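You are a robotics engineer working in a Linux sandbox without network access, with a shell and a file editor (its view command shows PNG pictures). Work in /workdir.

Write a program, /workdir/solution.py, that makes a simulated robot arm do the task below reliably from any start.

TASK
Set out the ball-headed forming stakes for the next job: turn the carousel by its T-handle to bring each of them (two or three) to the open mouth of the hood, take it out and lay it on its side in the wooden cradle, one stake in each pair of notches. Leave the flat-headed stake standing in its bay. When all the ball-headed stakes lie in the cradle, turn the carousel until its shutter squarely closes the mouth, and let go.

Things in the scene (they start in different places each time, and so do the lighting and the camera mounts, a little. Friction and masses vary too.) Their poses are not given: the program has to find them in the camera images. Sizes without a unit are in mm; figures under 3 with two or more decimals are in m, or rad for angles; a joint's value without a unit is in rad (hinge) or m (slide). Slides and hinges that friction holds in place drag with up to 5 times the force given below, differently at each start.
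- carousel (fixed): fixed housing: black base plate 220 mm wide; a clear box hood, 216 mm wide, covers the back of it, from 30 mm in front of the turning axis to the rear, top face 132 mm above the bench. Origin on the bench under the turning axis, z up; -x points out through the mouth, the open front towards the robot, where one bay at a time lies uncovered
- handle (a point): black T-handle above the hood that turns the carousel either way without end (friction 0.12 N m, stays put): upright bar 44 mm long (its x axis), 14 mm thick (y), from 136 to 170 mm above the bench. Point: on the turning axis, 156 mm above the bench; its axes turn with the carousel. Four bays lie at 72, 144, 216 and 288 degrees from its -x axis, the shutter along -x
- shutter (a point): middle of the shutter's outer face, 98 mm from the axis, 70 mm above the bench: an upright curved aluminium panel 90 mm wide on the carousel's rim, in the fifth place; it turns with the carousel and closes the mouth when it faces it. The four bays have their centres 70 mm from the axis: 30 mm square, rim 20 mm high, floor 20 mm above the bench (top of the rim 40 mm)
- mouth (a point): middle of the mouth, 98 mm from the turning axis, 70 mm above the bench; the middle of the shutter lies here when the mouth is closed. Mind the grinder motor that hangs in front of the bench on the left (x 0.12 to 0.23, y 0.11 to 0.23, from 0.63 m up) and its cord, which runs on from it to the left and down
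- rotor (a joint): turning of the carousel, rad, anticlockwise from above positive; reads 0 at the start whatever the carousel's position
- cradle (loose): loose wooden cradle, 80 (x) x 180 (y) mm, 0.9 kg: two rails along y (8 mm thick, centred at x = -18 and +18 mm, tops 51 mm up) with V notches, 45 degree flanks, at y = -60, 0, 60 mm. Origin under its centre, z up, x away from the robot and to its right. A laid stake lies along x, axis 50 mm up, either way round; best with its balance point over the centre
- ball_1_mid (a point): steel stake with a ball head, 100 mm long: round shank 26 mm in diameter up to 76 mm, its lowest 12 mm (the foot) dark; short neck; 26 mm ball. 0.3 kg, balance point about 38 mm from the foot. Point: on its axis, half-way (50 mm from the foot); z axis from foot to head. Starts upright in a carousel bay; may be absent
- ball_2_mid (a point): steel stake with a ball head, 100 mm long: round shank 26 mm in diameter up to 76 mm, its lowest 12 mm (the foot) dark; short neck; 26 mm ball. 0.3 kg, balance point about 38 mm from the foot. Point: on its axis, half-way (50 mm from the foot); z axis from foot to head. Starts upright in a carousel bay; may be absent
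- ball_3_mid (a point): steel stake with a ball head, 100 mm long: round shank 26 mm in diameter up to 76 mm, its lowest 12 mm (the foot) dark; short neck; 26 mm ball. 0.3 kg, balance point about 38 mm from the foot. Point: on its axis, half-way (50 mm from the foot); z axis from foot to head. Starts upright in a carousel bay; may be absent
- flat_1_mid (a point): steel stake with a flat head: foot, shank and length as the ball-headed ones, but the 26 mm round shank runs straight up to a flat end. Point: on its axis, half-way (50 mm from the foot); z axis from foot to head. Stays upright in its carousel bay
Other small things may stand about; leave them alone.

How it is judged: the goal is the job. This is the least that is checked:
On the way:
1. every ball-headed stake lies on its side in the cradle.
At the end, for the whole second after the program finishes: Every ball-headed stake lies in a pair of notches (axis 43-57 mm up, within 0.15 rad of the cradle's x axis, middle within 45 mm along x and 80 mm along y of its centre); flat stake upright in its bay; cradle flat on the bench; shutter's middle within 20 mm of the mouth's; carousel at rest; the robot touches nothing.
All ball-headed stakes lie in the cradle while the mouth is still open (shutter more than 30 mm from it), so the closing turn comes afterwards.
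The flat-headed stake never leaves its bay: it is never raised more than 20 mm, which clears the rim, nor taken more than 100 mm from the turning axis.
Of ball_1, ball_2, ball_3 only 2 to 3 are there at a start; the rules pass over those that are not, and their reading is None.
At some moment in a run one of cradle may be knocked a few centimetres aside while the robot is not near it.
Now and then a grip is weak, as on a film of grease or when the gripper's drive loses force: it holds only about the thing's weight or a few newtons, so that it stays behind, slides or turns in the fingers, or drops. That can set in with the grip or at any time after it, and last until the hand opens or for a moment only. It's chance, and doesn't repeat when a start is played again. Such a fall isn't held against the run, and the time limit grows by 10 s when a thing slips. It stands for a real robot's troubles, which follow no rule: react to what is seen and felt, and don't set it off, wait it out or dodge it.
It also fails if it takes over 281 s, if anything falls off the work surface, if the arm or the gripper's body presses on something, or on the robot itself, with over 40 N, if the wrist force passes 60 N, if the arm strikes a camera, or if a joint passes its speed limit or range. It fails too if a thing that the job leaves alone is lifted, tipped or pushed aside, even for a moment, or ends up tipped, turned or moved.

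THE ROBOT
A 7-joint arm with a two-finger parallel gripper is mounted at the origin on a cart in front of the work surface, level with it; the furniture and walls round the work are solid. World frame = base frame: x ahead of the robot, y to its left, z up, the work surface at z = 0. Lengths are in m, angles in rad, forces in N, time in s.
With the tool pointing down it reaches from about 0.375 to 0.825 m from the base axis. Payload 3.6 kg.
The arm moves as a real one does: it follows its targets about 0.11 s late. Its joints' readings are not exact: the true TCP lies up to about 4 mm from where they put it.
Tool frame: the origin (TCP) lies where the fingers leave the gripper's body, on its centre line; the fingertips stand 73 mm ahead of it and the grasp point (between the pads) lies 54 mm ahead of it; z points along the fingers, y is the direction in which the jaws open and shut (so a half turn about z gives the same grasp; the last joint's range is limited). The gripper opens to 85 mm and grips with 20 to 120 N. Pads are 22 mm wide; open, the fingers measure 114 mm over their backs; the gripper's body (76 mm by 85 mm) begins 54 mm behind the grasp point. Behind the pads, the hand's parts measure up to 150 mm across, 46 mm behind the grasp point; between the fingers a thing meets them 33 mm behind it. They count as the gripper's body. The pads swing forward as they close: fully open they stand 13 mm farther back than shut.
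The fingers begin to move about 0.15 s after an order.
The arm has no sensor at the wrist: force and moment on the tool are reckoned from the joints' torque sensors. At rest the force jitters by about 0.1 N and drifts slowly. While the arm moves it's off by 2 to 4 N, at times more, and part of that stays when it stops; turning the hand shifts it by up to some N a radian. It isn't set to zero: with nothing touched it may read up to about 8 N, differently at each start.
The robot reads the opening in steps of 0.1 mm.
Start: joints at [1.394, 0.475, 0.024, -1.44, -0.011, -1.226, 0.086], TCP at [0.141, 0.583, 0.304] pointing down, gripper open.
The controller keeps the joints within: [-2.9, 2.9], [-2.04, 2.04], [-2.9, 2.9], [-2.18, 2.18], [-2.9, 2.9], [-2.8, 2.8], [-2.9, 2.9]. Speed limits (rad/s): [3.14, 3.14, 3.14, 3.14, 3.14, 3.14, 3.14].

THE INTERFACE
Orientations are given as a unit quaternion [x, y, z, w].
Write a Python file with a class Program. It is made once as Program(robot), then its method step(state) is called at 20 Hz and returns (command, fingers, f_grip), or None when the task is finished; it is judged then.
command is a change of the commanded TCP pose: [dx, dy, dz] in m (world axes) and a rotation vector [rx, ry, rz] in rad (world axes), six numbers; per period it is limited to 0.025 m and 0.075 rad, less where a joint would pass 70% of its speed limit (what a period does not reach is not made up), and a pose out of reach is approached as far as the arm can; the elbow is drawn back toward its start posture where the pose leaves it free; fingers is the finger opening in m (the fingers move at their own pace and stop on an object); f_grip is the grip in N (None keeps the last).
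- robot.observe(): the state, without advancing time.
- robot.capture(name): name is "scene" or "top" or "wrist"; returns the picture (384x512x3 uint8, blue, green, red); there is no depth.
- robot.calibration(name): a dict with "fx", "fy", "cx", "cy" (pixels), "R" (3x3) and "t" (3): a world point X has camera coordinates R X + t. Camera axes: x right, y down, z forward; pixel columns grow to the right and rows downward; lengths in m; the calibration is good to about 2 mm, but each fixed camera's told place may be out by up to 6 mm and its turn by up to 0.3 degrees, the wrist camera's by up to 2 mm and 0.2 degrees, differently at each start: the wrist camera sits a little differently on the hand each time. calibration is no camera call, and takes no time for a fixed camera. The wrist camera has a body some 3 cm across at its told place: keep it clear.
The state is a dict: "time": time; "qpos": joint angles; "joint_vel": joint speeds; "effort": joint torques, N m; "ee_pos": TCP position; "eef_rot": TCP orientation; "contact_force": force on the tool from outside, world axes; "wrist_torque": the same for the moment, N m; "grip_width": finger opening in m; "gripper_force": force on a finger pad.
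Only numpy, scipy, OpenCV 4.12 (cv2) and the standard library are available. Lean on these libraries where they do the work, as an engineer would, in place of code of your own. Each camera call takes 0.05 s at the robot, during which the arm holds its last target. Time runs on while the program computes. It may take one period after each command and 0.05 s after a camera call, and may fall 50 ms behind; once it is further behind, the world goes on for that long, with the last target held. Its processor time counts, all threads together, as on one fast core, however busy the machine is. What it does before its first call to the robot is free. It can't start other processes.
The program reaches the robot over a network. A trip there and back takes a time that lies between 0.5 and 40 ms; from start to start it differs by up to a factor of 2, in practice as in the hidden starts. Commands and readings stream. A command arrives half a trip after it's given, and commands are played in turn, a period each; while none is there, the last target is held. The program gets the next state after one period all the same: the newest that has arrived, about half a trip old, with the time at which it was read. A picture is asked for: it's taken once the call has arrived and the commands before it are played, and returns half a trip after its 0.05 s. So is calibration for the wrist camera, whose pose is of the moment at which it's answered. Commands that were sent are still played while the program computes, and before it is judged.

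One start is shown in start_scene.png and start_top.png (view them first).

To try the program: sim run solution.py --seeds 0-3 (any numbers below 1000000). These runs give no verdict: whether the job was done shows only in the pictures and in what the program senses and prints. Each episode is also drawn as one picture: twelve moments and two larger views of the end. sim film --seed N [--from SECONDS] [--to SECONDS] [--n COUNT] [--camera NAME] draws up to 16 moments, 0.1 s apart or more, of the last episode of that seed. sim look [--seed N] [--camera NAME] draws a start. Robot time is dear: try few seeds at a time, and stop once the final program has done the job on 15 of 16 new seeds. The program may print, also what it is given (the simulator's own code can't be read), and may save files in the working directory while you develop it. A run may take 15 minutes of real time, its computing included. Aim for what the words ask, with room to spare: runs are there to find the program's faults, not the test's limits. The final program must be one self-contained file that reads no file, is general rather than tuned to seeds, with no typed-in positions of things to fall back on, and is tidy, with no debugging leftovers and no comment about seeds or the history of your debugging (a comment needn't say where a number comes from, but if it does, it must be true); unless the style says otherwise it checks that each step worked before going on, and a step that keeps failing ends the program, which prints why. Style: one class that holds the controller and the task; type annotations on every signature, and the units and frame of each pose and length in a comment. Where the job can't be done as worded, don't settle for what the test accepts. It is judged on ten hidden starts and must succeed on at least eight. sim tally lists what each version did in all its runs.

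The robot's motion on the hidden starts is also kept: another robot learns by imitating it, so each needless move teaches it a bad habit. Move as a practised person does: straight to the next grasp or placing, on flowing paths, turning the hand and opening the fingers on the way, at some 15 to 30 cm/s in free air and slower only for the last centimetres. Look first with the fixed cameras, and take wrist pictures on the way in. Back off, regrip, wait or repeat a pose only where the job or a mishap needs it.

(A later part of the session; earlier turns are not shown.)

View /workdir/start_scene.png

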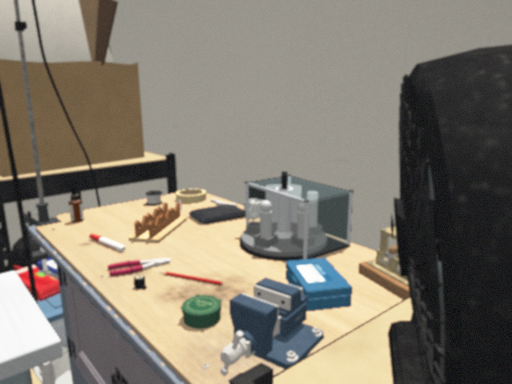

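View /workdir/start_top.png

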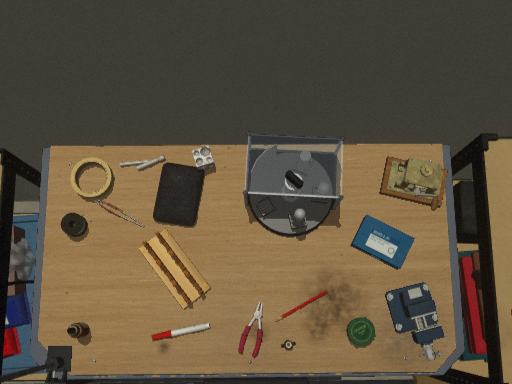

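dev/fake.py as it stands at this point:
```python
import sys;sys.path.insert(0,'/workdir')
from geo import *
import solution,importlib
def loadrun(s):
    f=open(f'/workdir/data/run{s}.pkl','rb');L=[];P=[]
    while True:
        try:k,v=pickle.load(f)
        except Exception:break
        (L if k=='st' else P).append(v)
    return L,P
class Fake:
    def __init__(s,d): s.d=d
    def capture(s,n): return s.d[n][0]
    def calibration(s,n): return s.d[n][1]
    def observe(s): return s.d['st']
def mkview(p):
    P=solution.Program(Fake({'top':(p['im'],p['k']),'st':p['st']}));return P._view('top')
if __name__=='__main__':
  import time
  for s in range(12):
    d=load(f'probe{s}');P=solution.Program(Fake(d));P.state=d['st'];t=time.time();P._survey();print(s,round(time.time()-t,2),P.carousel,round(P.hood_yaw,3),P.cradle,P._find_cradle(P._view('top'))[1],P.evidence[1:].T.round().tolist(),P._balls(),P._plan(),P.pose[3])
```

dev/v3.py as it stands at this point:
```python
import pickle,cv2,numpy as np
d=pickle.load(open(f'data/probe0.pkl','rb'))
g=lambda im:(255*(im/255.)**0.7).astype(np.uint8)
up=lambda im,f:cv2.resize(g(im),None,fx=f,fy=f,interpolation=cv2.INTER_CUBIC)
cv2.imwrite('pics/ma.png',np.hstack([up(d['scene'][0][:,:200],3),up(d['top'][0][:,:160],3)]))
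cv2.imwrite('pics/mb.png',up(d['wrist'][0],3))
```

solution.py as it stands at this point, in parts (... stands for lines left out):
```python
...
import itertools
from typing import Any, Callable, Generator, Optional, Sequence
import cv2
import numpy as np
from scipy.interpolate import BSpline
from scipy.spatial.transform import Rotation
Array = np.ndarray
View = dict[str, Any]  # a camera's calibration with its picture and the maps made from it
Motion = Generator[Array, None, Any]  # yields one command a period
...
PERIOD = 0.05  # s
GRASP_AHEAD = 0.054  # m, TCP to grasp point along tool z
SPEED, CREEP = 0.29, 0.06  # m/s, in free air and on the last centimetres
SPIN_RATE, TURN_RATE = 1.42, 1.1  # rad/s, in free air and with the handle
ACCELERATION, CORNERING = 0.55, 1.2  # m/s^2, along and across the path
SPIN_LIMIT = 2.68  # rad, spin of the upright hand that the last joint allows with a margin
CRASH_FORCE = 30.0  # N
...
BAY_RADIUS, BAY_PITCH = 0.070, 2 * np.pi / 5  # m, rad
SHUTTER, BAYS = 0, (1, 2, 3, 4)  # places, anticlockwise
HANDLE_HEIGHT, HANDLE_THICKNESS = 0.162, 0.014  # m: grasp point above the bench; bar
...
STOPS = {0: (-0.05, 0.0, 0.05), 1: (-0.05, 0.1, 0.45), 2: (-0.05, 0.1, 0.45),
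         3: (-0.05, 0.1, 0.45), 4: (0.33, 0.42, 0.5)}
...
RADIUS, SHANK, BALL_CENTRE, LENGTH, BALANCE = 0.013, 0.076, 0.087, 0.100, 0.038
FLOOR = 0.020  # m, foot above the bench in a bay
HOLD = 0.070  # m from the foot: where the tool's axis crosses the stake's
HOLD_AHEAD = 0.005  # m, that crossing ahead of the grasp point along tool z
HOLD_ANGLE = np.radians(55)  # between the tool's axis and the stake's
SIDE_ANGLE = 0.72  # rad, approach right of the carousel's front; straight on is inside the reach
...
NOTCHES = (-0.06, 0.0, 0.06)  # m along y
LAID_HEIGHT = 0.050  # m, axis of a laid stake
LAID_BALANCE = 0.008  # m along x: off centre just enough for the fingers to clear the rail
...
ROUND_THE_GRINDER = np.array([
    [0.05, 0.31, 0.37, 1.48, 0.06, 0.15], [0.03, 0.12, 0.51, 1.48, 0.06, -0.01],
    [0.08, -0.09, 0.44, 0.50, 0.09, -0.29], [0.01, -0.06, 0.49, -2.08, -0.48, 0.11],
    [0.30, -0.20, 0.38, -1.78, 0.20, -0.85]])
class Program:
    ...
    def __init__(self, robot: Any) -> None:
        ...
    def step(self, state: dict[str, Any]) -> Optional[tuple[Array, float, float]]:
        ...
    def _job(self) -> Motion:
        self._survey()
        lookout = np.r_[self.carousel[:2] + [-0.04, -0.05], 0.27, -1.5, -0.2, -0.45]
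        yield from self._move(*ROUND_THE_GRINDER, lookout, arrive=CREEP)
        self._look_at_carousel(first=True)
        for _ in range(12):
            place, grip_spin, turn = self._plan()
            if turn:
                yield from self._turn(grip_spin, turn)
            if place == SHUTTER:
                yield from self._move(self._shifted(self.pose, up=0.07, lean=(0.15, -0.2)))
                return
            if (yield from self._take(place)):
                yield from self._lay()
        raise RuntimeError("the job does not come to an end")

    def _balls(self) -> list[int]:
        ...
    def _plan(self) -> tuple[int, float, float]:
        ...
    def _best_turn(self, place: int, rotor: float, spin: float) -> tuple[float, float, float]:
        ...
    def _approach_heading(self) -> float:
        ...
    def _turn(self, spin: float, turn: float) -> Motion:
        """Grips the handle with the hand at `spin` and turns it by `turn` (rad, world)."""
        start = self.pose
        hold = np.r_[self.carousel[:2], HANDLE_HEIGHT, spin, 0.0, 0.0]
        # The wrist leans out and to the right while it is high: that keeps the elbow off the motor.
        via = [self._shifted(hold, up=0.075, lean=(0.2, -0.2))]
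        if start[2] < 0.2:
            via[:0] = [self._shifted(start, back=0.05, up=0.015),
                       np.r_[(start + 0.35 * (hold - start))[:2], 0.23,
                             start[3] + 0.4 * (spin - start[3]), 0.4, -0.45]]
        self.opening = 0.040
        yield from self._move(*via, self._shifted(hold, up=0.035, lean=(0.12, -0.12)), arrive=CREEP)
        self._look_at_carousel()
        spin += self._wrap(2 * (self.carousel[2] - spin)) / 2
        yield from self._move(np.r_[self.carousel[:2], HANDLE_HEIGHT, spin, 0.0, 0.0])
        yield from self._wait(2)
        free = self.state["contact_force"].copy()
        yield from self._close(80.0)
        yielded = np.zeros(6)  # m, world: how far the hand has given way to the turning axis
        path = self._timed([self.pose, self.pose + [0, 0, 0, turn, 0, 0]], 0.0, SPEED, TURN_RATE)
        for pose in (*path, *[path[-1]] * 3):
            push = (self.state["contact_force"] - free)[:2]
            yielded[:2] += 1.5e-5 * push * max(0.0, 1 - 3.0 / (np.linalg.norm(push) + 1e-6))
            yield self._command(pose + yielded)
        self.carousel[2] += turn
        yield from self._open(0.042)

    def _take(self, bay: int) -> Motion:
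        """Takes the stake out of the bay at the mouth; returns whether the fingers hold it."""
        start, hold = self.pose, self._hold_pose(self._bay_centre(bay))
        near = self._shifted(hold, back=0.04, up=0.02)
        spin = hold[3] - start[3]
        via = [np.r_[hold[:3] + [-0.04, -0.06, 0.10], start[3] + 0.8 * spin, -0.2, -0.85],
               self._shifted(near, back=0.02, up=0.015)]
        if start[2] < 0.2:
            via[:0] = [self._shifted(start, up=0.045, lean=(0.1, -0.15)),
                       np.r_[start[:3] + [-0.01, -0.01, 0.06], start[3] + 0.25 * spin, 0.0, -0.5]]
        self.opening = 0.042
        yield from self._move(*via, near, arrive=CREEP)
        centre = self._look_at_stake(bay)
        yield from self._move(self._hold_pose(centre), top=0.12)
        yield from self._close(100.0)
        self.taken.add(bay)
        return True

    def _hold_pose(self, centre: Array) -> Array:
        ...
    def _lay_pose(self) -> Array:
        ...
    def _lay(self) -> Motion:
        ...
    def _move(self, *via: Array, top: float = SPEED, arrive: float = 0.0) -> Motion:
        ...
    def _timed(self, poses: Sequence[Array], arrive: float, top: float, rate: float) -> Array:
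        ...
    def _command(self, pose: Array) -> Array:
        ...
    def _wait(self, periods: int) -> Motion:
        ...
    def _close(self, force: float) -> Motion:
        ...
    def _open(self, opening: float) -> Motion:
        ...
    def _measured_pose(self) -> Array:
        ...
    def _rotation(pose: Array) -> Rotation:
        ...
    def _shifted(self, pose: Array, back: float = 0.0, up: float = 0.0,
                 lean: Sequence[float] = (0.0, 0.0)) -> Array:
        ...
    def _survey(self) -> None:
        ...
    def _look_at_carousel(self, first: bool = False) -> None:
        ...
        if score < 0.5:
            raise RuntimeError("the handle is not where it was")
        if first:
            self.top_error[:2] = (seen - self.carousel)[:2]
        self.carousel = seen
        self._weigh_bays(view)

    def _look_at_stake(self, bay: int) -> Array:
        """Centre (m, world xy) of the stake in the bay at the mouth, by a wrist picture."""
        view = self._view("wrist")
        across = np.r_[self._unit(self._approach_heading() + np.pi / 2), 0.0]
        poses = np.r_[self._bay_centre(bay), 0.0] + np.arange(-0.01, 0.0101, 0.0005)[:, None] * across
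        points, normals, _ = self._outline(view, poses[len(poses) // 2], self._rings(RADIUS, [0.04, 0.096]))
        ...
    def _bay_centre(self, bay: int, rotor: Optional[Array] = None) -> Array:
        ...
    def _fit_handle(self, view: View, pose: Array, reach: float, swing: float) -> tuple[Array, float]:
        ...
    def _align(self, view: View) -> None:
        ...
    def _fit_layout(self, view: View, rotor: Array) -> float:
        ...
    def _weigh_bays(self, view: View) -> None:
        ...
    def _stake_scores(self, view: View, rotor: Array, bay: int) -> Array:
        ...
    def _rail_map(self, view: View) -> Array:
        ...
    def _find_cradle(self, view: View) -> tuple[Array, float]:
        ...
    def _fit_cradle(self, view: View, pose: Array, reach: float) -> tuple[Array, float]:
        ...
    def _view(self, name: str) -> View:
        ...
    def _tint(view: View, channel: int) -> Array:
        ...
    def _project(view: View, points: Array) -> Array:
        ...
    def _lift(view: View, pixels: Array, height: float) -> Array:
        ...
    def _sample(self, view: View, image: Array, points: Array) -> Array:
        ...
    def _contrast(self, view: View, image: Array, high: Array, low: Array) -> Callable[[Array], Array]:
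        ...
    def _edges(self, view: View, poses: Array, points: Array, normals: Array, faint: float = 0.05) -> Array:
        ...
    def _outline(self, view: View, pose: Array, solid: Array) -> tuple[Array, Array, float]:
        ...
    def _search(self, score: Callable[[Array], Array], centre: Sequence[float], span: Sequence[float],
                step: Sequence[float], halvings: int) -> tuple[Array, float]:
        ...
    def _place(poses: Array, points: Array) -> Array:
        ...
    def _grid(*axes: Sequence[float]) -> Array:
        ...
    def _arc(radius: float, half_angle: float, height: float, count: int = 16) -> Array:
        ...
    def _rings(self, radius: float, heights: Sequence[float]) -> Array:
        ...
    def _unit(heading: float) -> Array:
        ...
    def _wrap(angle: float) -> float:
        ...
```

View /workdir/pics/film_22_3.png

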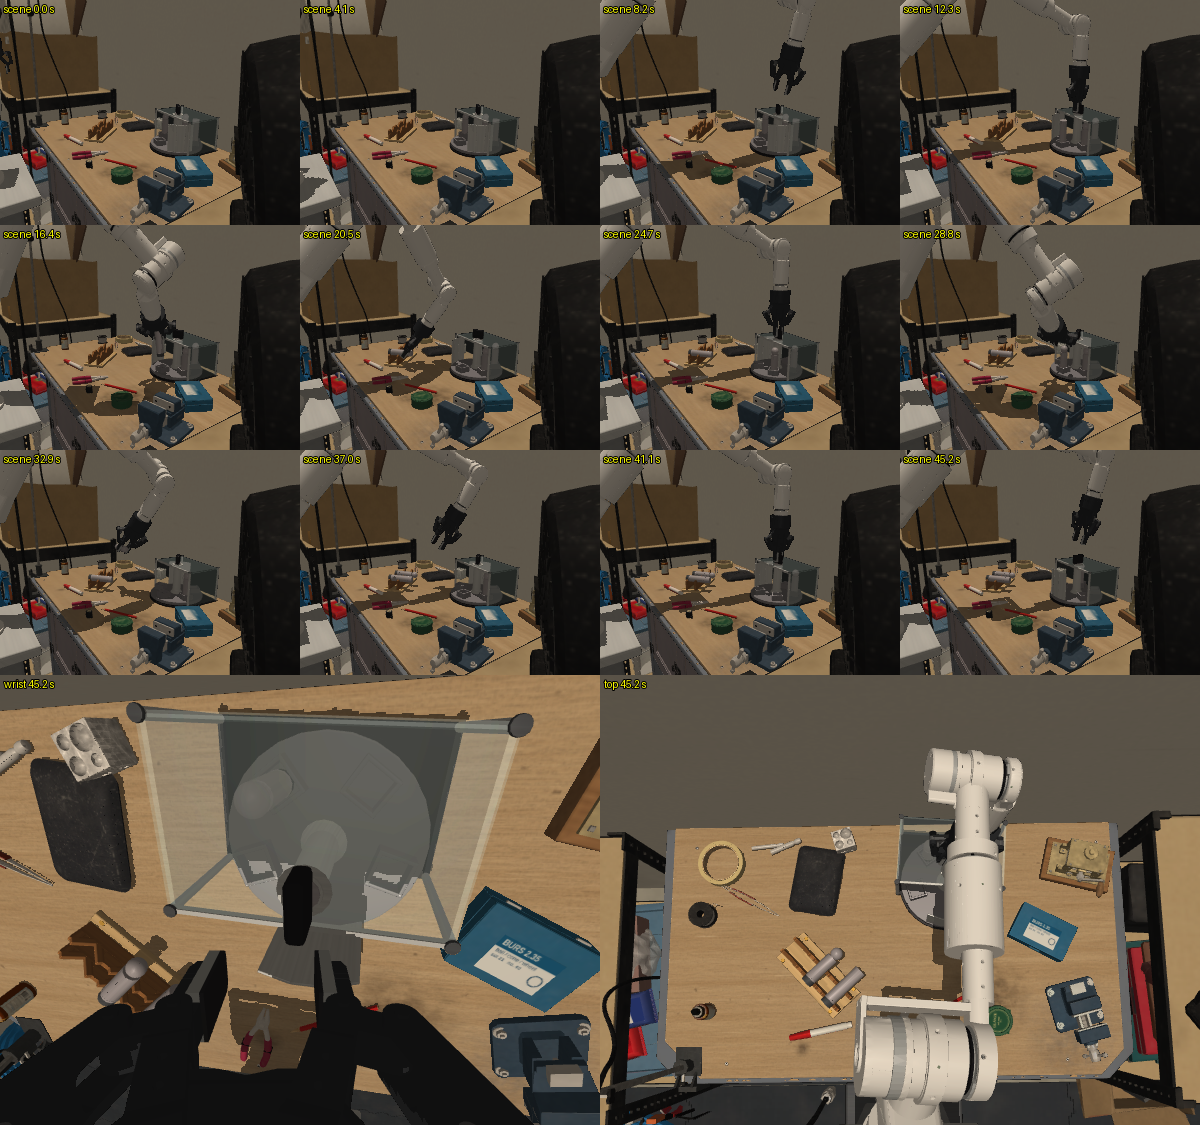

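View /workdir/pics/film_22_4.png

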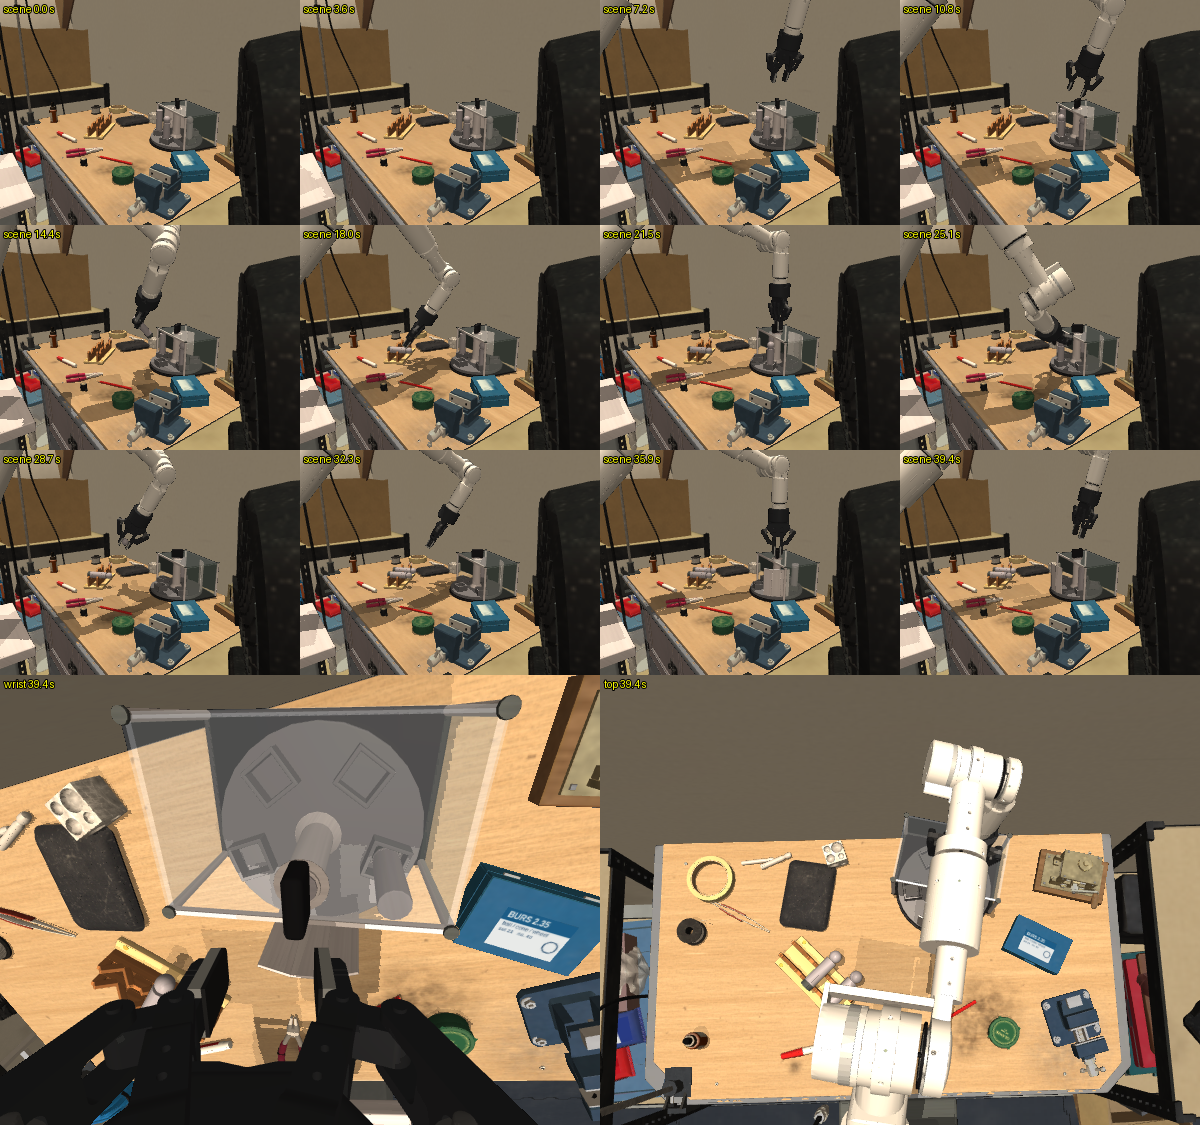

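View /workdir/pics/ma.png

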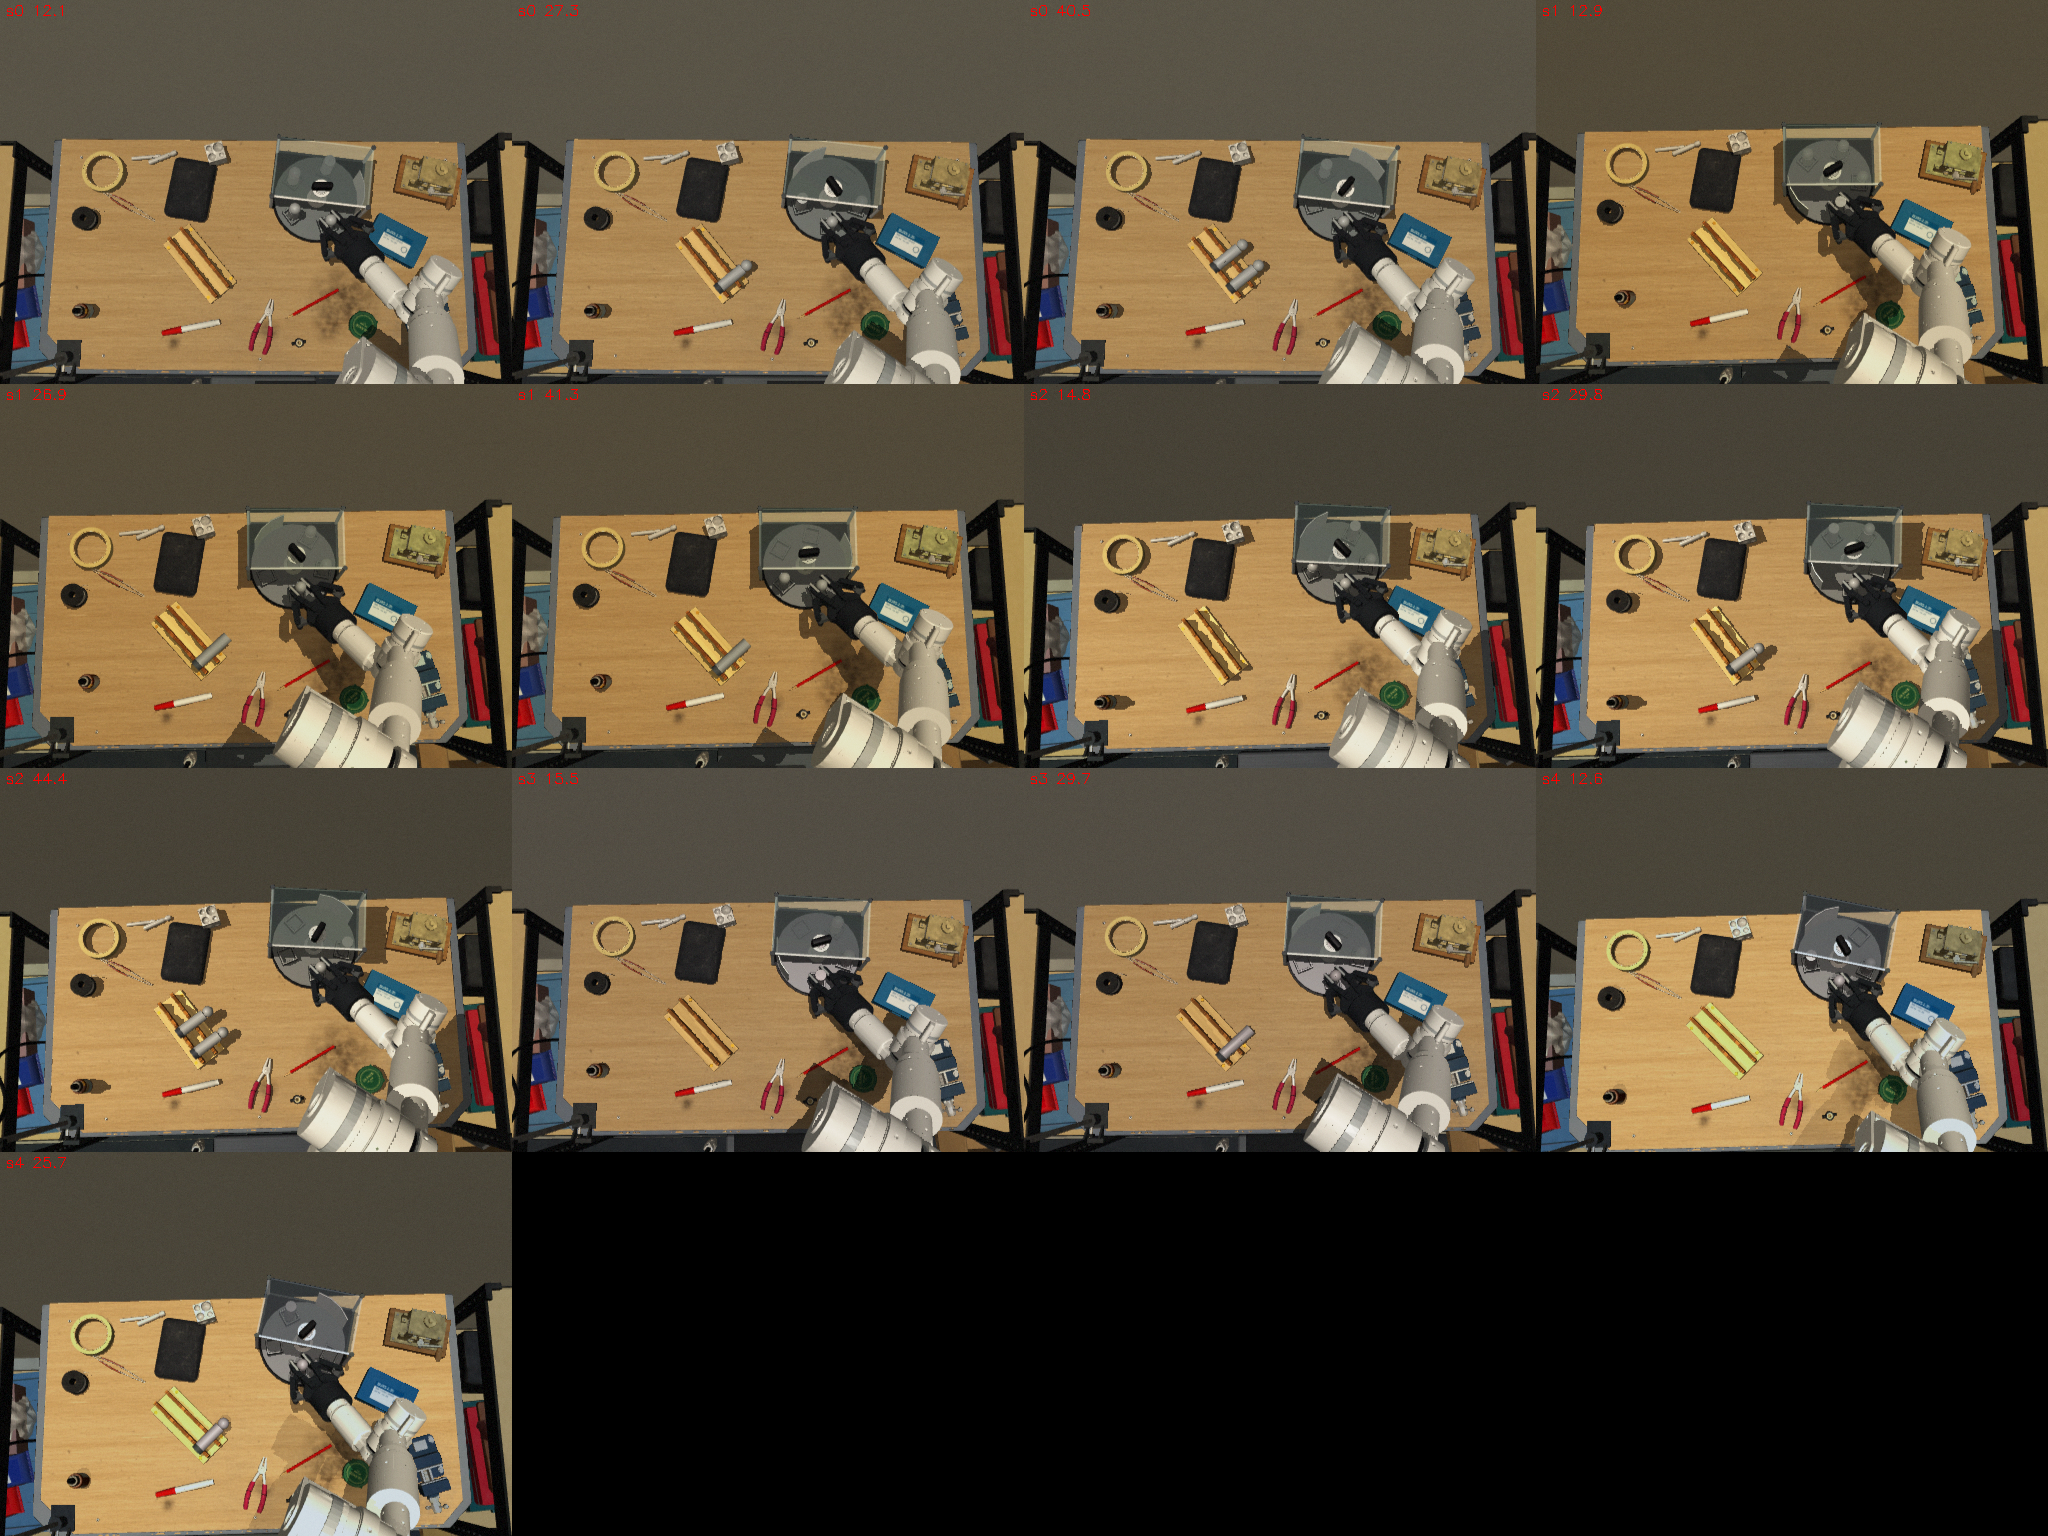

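```bash
cd /workdir && export OMP_NUM_THREADS=1; cat > dev/v21.py <<'E'
from fake import *
FLAT={0:1,1:1,2:4,3:1,4:1,5:2,6:2,7:2,8:1,9:1,10:2,11:3};EMPTY={3:4,4:4,7:1,8:2,11:2}
def crop(p,car,bay,n=128):
    c=car[:2]-0.07*np.array([np.cos(car[2]+bay*2*np.pi/5),np.sin(car[2]+bay*2*np.pi/5)])
    k=p['k'];u=proj(k,np.r_[c,0.105])[0];d=(k['R']@np.r_[c,.105]+k['t'])[2];sc=k['fx']/d*0.06/n
    M=np.array([[sc,0,u[0]-sc*n/2],[0,sc,u[1]-sc*n/2]])
    g=cv2.warpAffine(cv2.GaussianBlur(p['im'].astype(np.float32).mean(2),(0,0),.7),M,(n,n),flags=cv2.INTER_CUBIC|cv2.WARP_INVERSE_MAP)
    m=np.median(g[40:88,40:88]);return cv2.cvtColor(np.uint8(np.clip(128+(g-m)*3.5,0,255)),cv2.COLOR_GRAY2BGR)
if __name__=='__main__':
  rows=[]
  for s in range(5):
    L,P=loadrun(s);W=[p for p in P if p['by'] in('_look_at_carousel','_look_at_stake','_survey')]
    car=W[4]['carousel'].copy();Pr=solution.Program(None);c0,_=Pr._fit_handle(mkview(W[3]),W[3]['carousel'],.012,.2)
    ims=[]
    for p in W[:5]:
        cc=c0 if p is not W[4] else W[4]['carousel']
        for b in range(1,5):
            im=crop(p,cc,b,100);cv2.putText(im,'F' if FLAT[s]==b else 'E' if EMPTY.get(s)==b else 'B',(2,12),0,.45,(0,0,255),1);ims.append(im)
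    rows.append(np.hstack(ims))
  cv2.imwrite('pics/ma.png',np.vstack(rows))
E
python3 dev/v21.py
```

View /workdir/pics/ma.png

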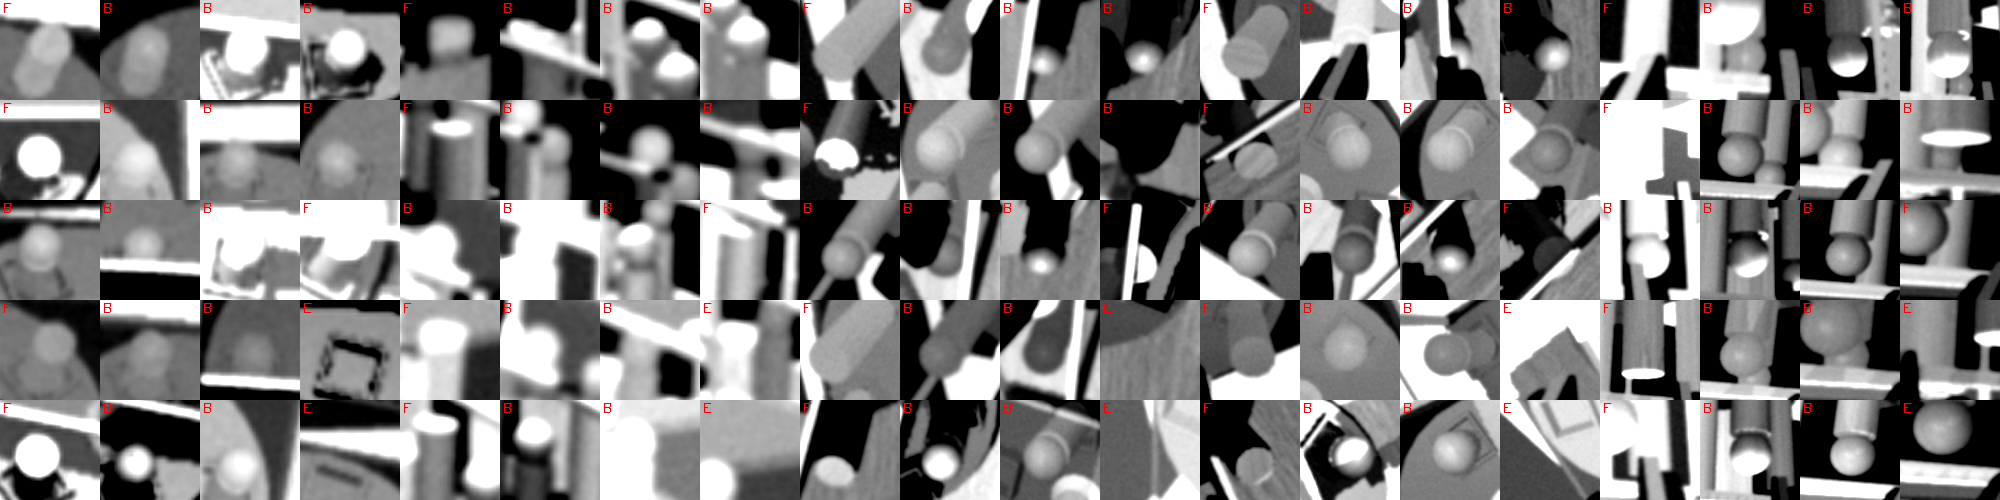

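```bash
cd /workdir && export OMP_NUM_THREADS=1; cat > dev/v22.py <<'E'
from fake import *
from scipy.spatial.transform import Slerp
def camat(L,p,t):
    S=[l[0] for l in L]+[p['st']];S.sort(key=lambda s:s['time']);T=np.array([s['time'] for s in S]);T,i=np.unique(T,return_index=True);S=[S[j] for j in i]
    j=np.searchsorted(T,t);S=S[j-3:j+3];T=T[j-3:j+3]
    R=Slerp(T,Ro.from_quat([s['eef_rot'] for s in S]))(t).as_matrix();x=np.array([np.interp(t,T,[s['ee_pos'][a] for s in S]) for a in range(3)])
    m=p['mount'];Rc=(R@m[:3,:3]).T;return dict(p['k'],R=Rc,t=-Rc@(x+R@m[:3,3]))
if __name__=='__main__':
  Pr=solution.Program(None)
  for s in range(5):
    L,P=loadrun(s);W=[p for p in P if p['by']=='_look_at_carousel']
    print(s,'dt',[round(p['st']['time']-p['t'],3) for p in W], 'next',[round(min(l[0]['time'] for l in L if l[0]['time']>p['st']['time'])-p['st']['time'],3) for p in W])
    V=[mkview(p) for p in W]
    for d in(-.075,-.05,-.025,0,.025):
        F=np.array([Pr._fit_handle(dict(v,**camat(L,p,p['st']['time']+d)),p['carousel'],.015,.2)[0] for p,v in zip(W,V)])
        print('  ',d,((F[:,:2]-F[1:,:2].mean(0))*1e3).round(1).tolist(),F[1:,:2].mean(0))
E
python3 dev/v22.py
```

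```text
0 dt [0.058, 0.05, 0.05, 0.05, 0.05] next [0.1, 0.05, 0.05, 0.05, 0.05]
   -0.075 [[0.7, 2.9], [2.2, 3.3], [-0.8, -2.3], [-3.1, -0.1], [1.8, -0.8]] [ 0.6485 -0.1242]
   -0.05 [[2.9, 4.0], [1.8, 2.5], [-0.5, -1.2], [-2.0, -0.1], [0.7, -1.2]] [ 0.65   -0.1253]
   -0.025 [[4.5, 2.6], [0.8, 1.5], [0.0, 0.4], [-0.4, -0.4], [-0.4, -1.5]] [ 0.651  -0.1254]
   0 [[6.7, 1.1], [0.7, 1.1], [1.0, 2.6], [-2.0, -1.1], [0.3, -2.6]] [ 0.6515 -0.1258]
   0.025 [[6.9, 0.1], [-0.2, -1.4], [1.7, 4.6], [-1.7, -0.7], [0.2, -2.5]] [ 0.6519 -0.1262]
1 dt [0.05, 0.05, 0.05, 0.058, 0.05] next [0.05, 0.05, 0.05, 0.05, 0.05]
   -0.075 [[3.8, 2.7], [0.8, 3.1], [0.8, -2.2], [-1.5, -0.3], [-0.0, -0.7]] [ 0.658  -0.0952]
   -0.05 [[6.0, 4.2], [1.5, 3.1], [0.0, -2.2], [-0.8, 0.8], [-0.8, -1.8]] [ 0.6599 -0.0952]
   -0.025 [[7.7, 4.0], [1.3, 1.8], [-0.9, -2.0], [0.6, 1.8], [-0.9, -1.6]] [ 0.6612 -0.095 ]
   0 [[9.9, 3.0], [0.6, 0.4], [-1.7, -1.5], [2.4, 2.6], [-1.3, -1.5]] [ 0.6623 -0.0944]
   0.025 [[7.2, -2.1], [2.7, -2.8], [-2.9, -0.2], [2.3, 3.2], [-2.2, -0.2]] [ 0.6639 -0.0946]
2 dt [0.05, 0.05, 0.05, 0.05, 0.05] next [0.05, 0.05, 0.05, 0.05, 0.05]
   -0.075 [[-0.5, 1.8], [-0.5, 3.3], [-2.7, -0.5], [0.7, -2.0], [2.5, -0.8]] [ 0.677  -0.1347]
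   -0.05 [[1.4, 3.0], [-0.1, 2.6], [-1.2, -0.4], [0.3, -1.1], [1.0, -1.1]] [ 0.6785 -0.1359]
   -0.025 [[3.1, 2.4], [0.1, 0.6], [1.2, 0.2], [-0.3, 0.2], [-1.0, -0.9]] [ 0.6798 -0.1361]
   0 [[5.2, 2.5], [0.4, -1.2], [3.0, 0.7], [-0.8, 1.4], [-2.6, -0.8]] [ 0.681  -0.1365]
   0.025 [[6.3, 0.0], [-1.2, -0.4], [4.4, 0.0], [-0.1, 1.9], [-3.1, -1.5]] [ 0.6811 -0.1355]
3 dt [0.05, 0.05, 0.05, 0.058] next [0.05, 0.05, 0.05, 0.05]
   -0.075 [[0.1, 1.0], [-1.4, -0.9], [-1.7, -0.1], [3.1, 1.0]] [ 0.6616 -0.1075]
   -0.05 [[3.0, 2.4], [-1.1, 0.1], [-0.7, -0.3], [1.9, 0.1]] [ 0.6625 -0.1081]
   -0.025 [[5.4, 1.2], [-0.2, 0.9], [-0.2, 0.5], [0.5, -1.4]] [ 0.6631 -0.1081]
   0 [[7.0, -0.4], [0.6, 1.1], [-0.5, 1.5], [-0.1, -2.6]] [ 0.6645 -0.1072]
   0.025 [[7.9, -2.8], [1.1, 1.8], [-0.4, 2.1], [-0.8, -3.9]] [ 0.6651 -0.1064]
4 dt [0.058, 0.05, 0.05, 0.05] next [0.1, 0.05, 0.05, 0.05]
   -0.075 [[0.5, -0.3], [2.0, -1.0], [-1.7, 1.3], [-0.3, -0.3]] [ 0.6769 -0.1164]
   -0.05 [[2.2, 1.1], [1.1, -1.1], [0.0, 1.1], [-1.1, 0.0]] [ 0.6785 -0.1174]
   -0.025 [[4.9, 2.4], [-0.4, -2.5], [2.6, 1.3], [-2.3, 1.3]] [ 0.6793 -0.1179]
   0 [[8.6, 2.8], [1.5, -1.0], [0.7, 0.1], [-2.3, 0.9]] [ 0.6793 -0.1171]
   0.025 [[8.8, 0.9], [1.2, -1.8], [1.2, 0.1], [-2.5, 1.6]] [ 0.6795 -0.1171]
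```

```bash
cd /workdir && export OMP_NUM_THREADS=1; cat > dev/cls.py <<'E'
from fake import *
from v22 import camat
import os
FLAT={0:1,1:1,2:4,3:1,4:1,5:2,6:2,7:2,8:1,9:1,10:2,11:3};EMPTY={3:4,4:4,7:1,8:2,11:2}
Pr=solution.Program(None)
def dataset():
    if os.path.exists('data/cls.pkl'): return load('cls')
    D=[]
    def add(s,kind,v,car,taken,hood):
        for b in range(1,5):
            lab='E' if b in taken or EMPTY.get(s)==b else 'F' if FLAT[s]==b else 'B'
            D.append(dict(s=s,kind=kind,v=v,car=car,b=b,lab=lab,taken=taken,hood=hood))
    for s in range(12):
        d=load(f'probe{s}');P=solution.Program(Fake(d));P.state=d['st'];P._survey();sc=P._view('scene');P._align(sc)
        add(s,'top',P._view('top'),P.carousel,set(),P.hood_yaw);add(s,'scene',sc,P.carousel,set(),P.hood_yaw)
    for s in range(5):
        L,P=loadrun(s);first=True
        for p in P:
            if p['by'] not in('_look_at_carousel','_look_at_stake'):continue
            v=dict(mkview(p),**camat(L,p,p['st']['time']-.04));car=p['carousel']
            if p['by']=='_look_at_carousel':car=Pr._fit_handle(v,car,.015 if first else .006,.2)[0]
            add(s,'out' if first else 'above' if 'car' in p['by'] else 'close',v,car,p['taken'],p['hood']);first=False
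    pickle.dump(D,open('data/cls.pkl','wb'));return D
def canon(d,U,W,key='grey'):
    v=d['v'];c=np.r_[Pr._bay_centre(d['b'],d['car']),.107];eye=-v['R'].T@v['t'];e=eye-c;dist=np.linalg.norm(e);e/=dist
    lat=np.cross([0,0,1],e);lat/=np.linalg.norm(lat);up=np.cross(e,lat)
    X=c+1e-3*(U[None,:,None]*lat+W[:,None,None]*up)
    return Pr._sample(v,v[key],X),e[2],dist/v['fx']*1e3,X,eye
def hidden(d,X,eye):
    car=d['car'];posts=[(*car[:2],.016,.136)]+[(*(car[:2]+a*Pr._unit(car[2])),.008,.17) for a in(-.015,0,.015)]
    posts+=[(*(car[:2]-.097*Pr._unit(car[2]+a)),.008,.12) for a in np.linspace(-.42,.42,7)]
    posts+=[(*Pr._bay_centre(b,car),.013,.12) for b in range(1,5) if b!=d['b'] and b not in d['taken']]
    posts=np.array(posts);p=X.reshape(-1,1,3);r=eye-p;o=posts[:,:2]-p[...,:2]
    t=np.clip((o*r[...,:2]).sum(2)/(r[...,:2]**2).sum(2),0,np.maximum(0,(posts[:,3]-p[...,2])/r[...,2]))
    return (np.linalg.norm(o-t[...,None]*r[...,:2],axis=2)<posts[:,2]).any(1).reshape(X.shape[:-1])
if __name__=='__main__':
  D=dataset();U=np.arange(-20,21.);W=np.arange(22,-41.,-1);ims={}
  for d in D:
    if d['kind'] in('top','scene'):continue
    g,s,mm,X,eye=canon(d,U,W);h=hidden(d,X,eye);m=np.median(g[12:32,12:29])
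    im=cv2.cvtColor(np.uint8(np.clip(128+(g-m)*3,0,255)),8);im[h,0]=0;im=cv2.resize(im,None,fx=2,fy=2);cv2.putText(im,f"{d['s']}{d['kind'][0]} {np.degrees(np.arcsin(s)):.0f}",(1,10),0,.35,(0,0,255),1)
    ims.setdefault(d['lab'],[]).append(im)
  cv2.imwrite('pics/ma.png',np.vstack([grid(ims[l],22) for l in 'FBE']))
E
python3 dev/cls.py
```

View /workdir/pics/ma.png

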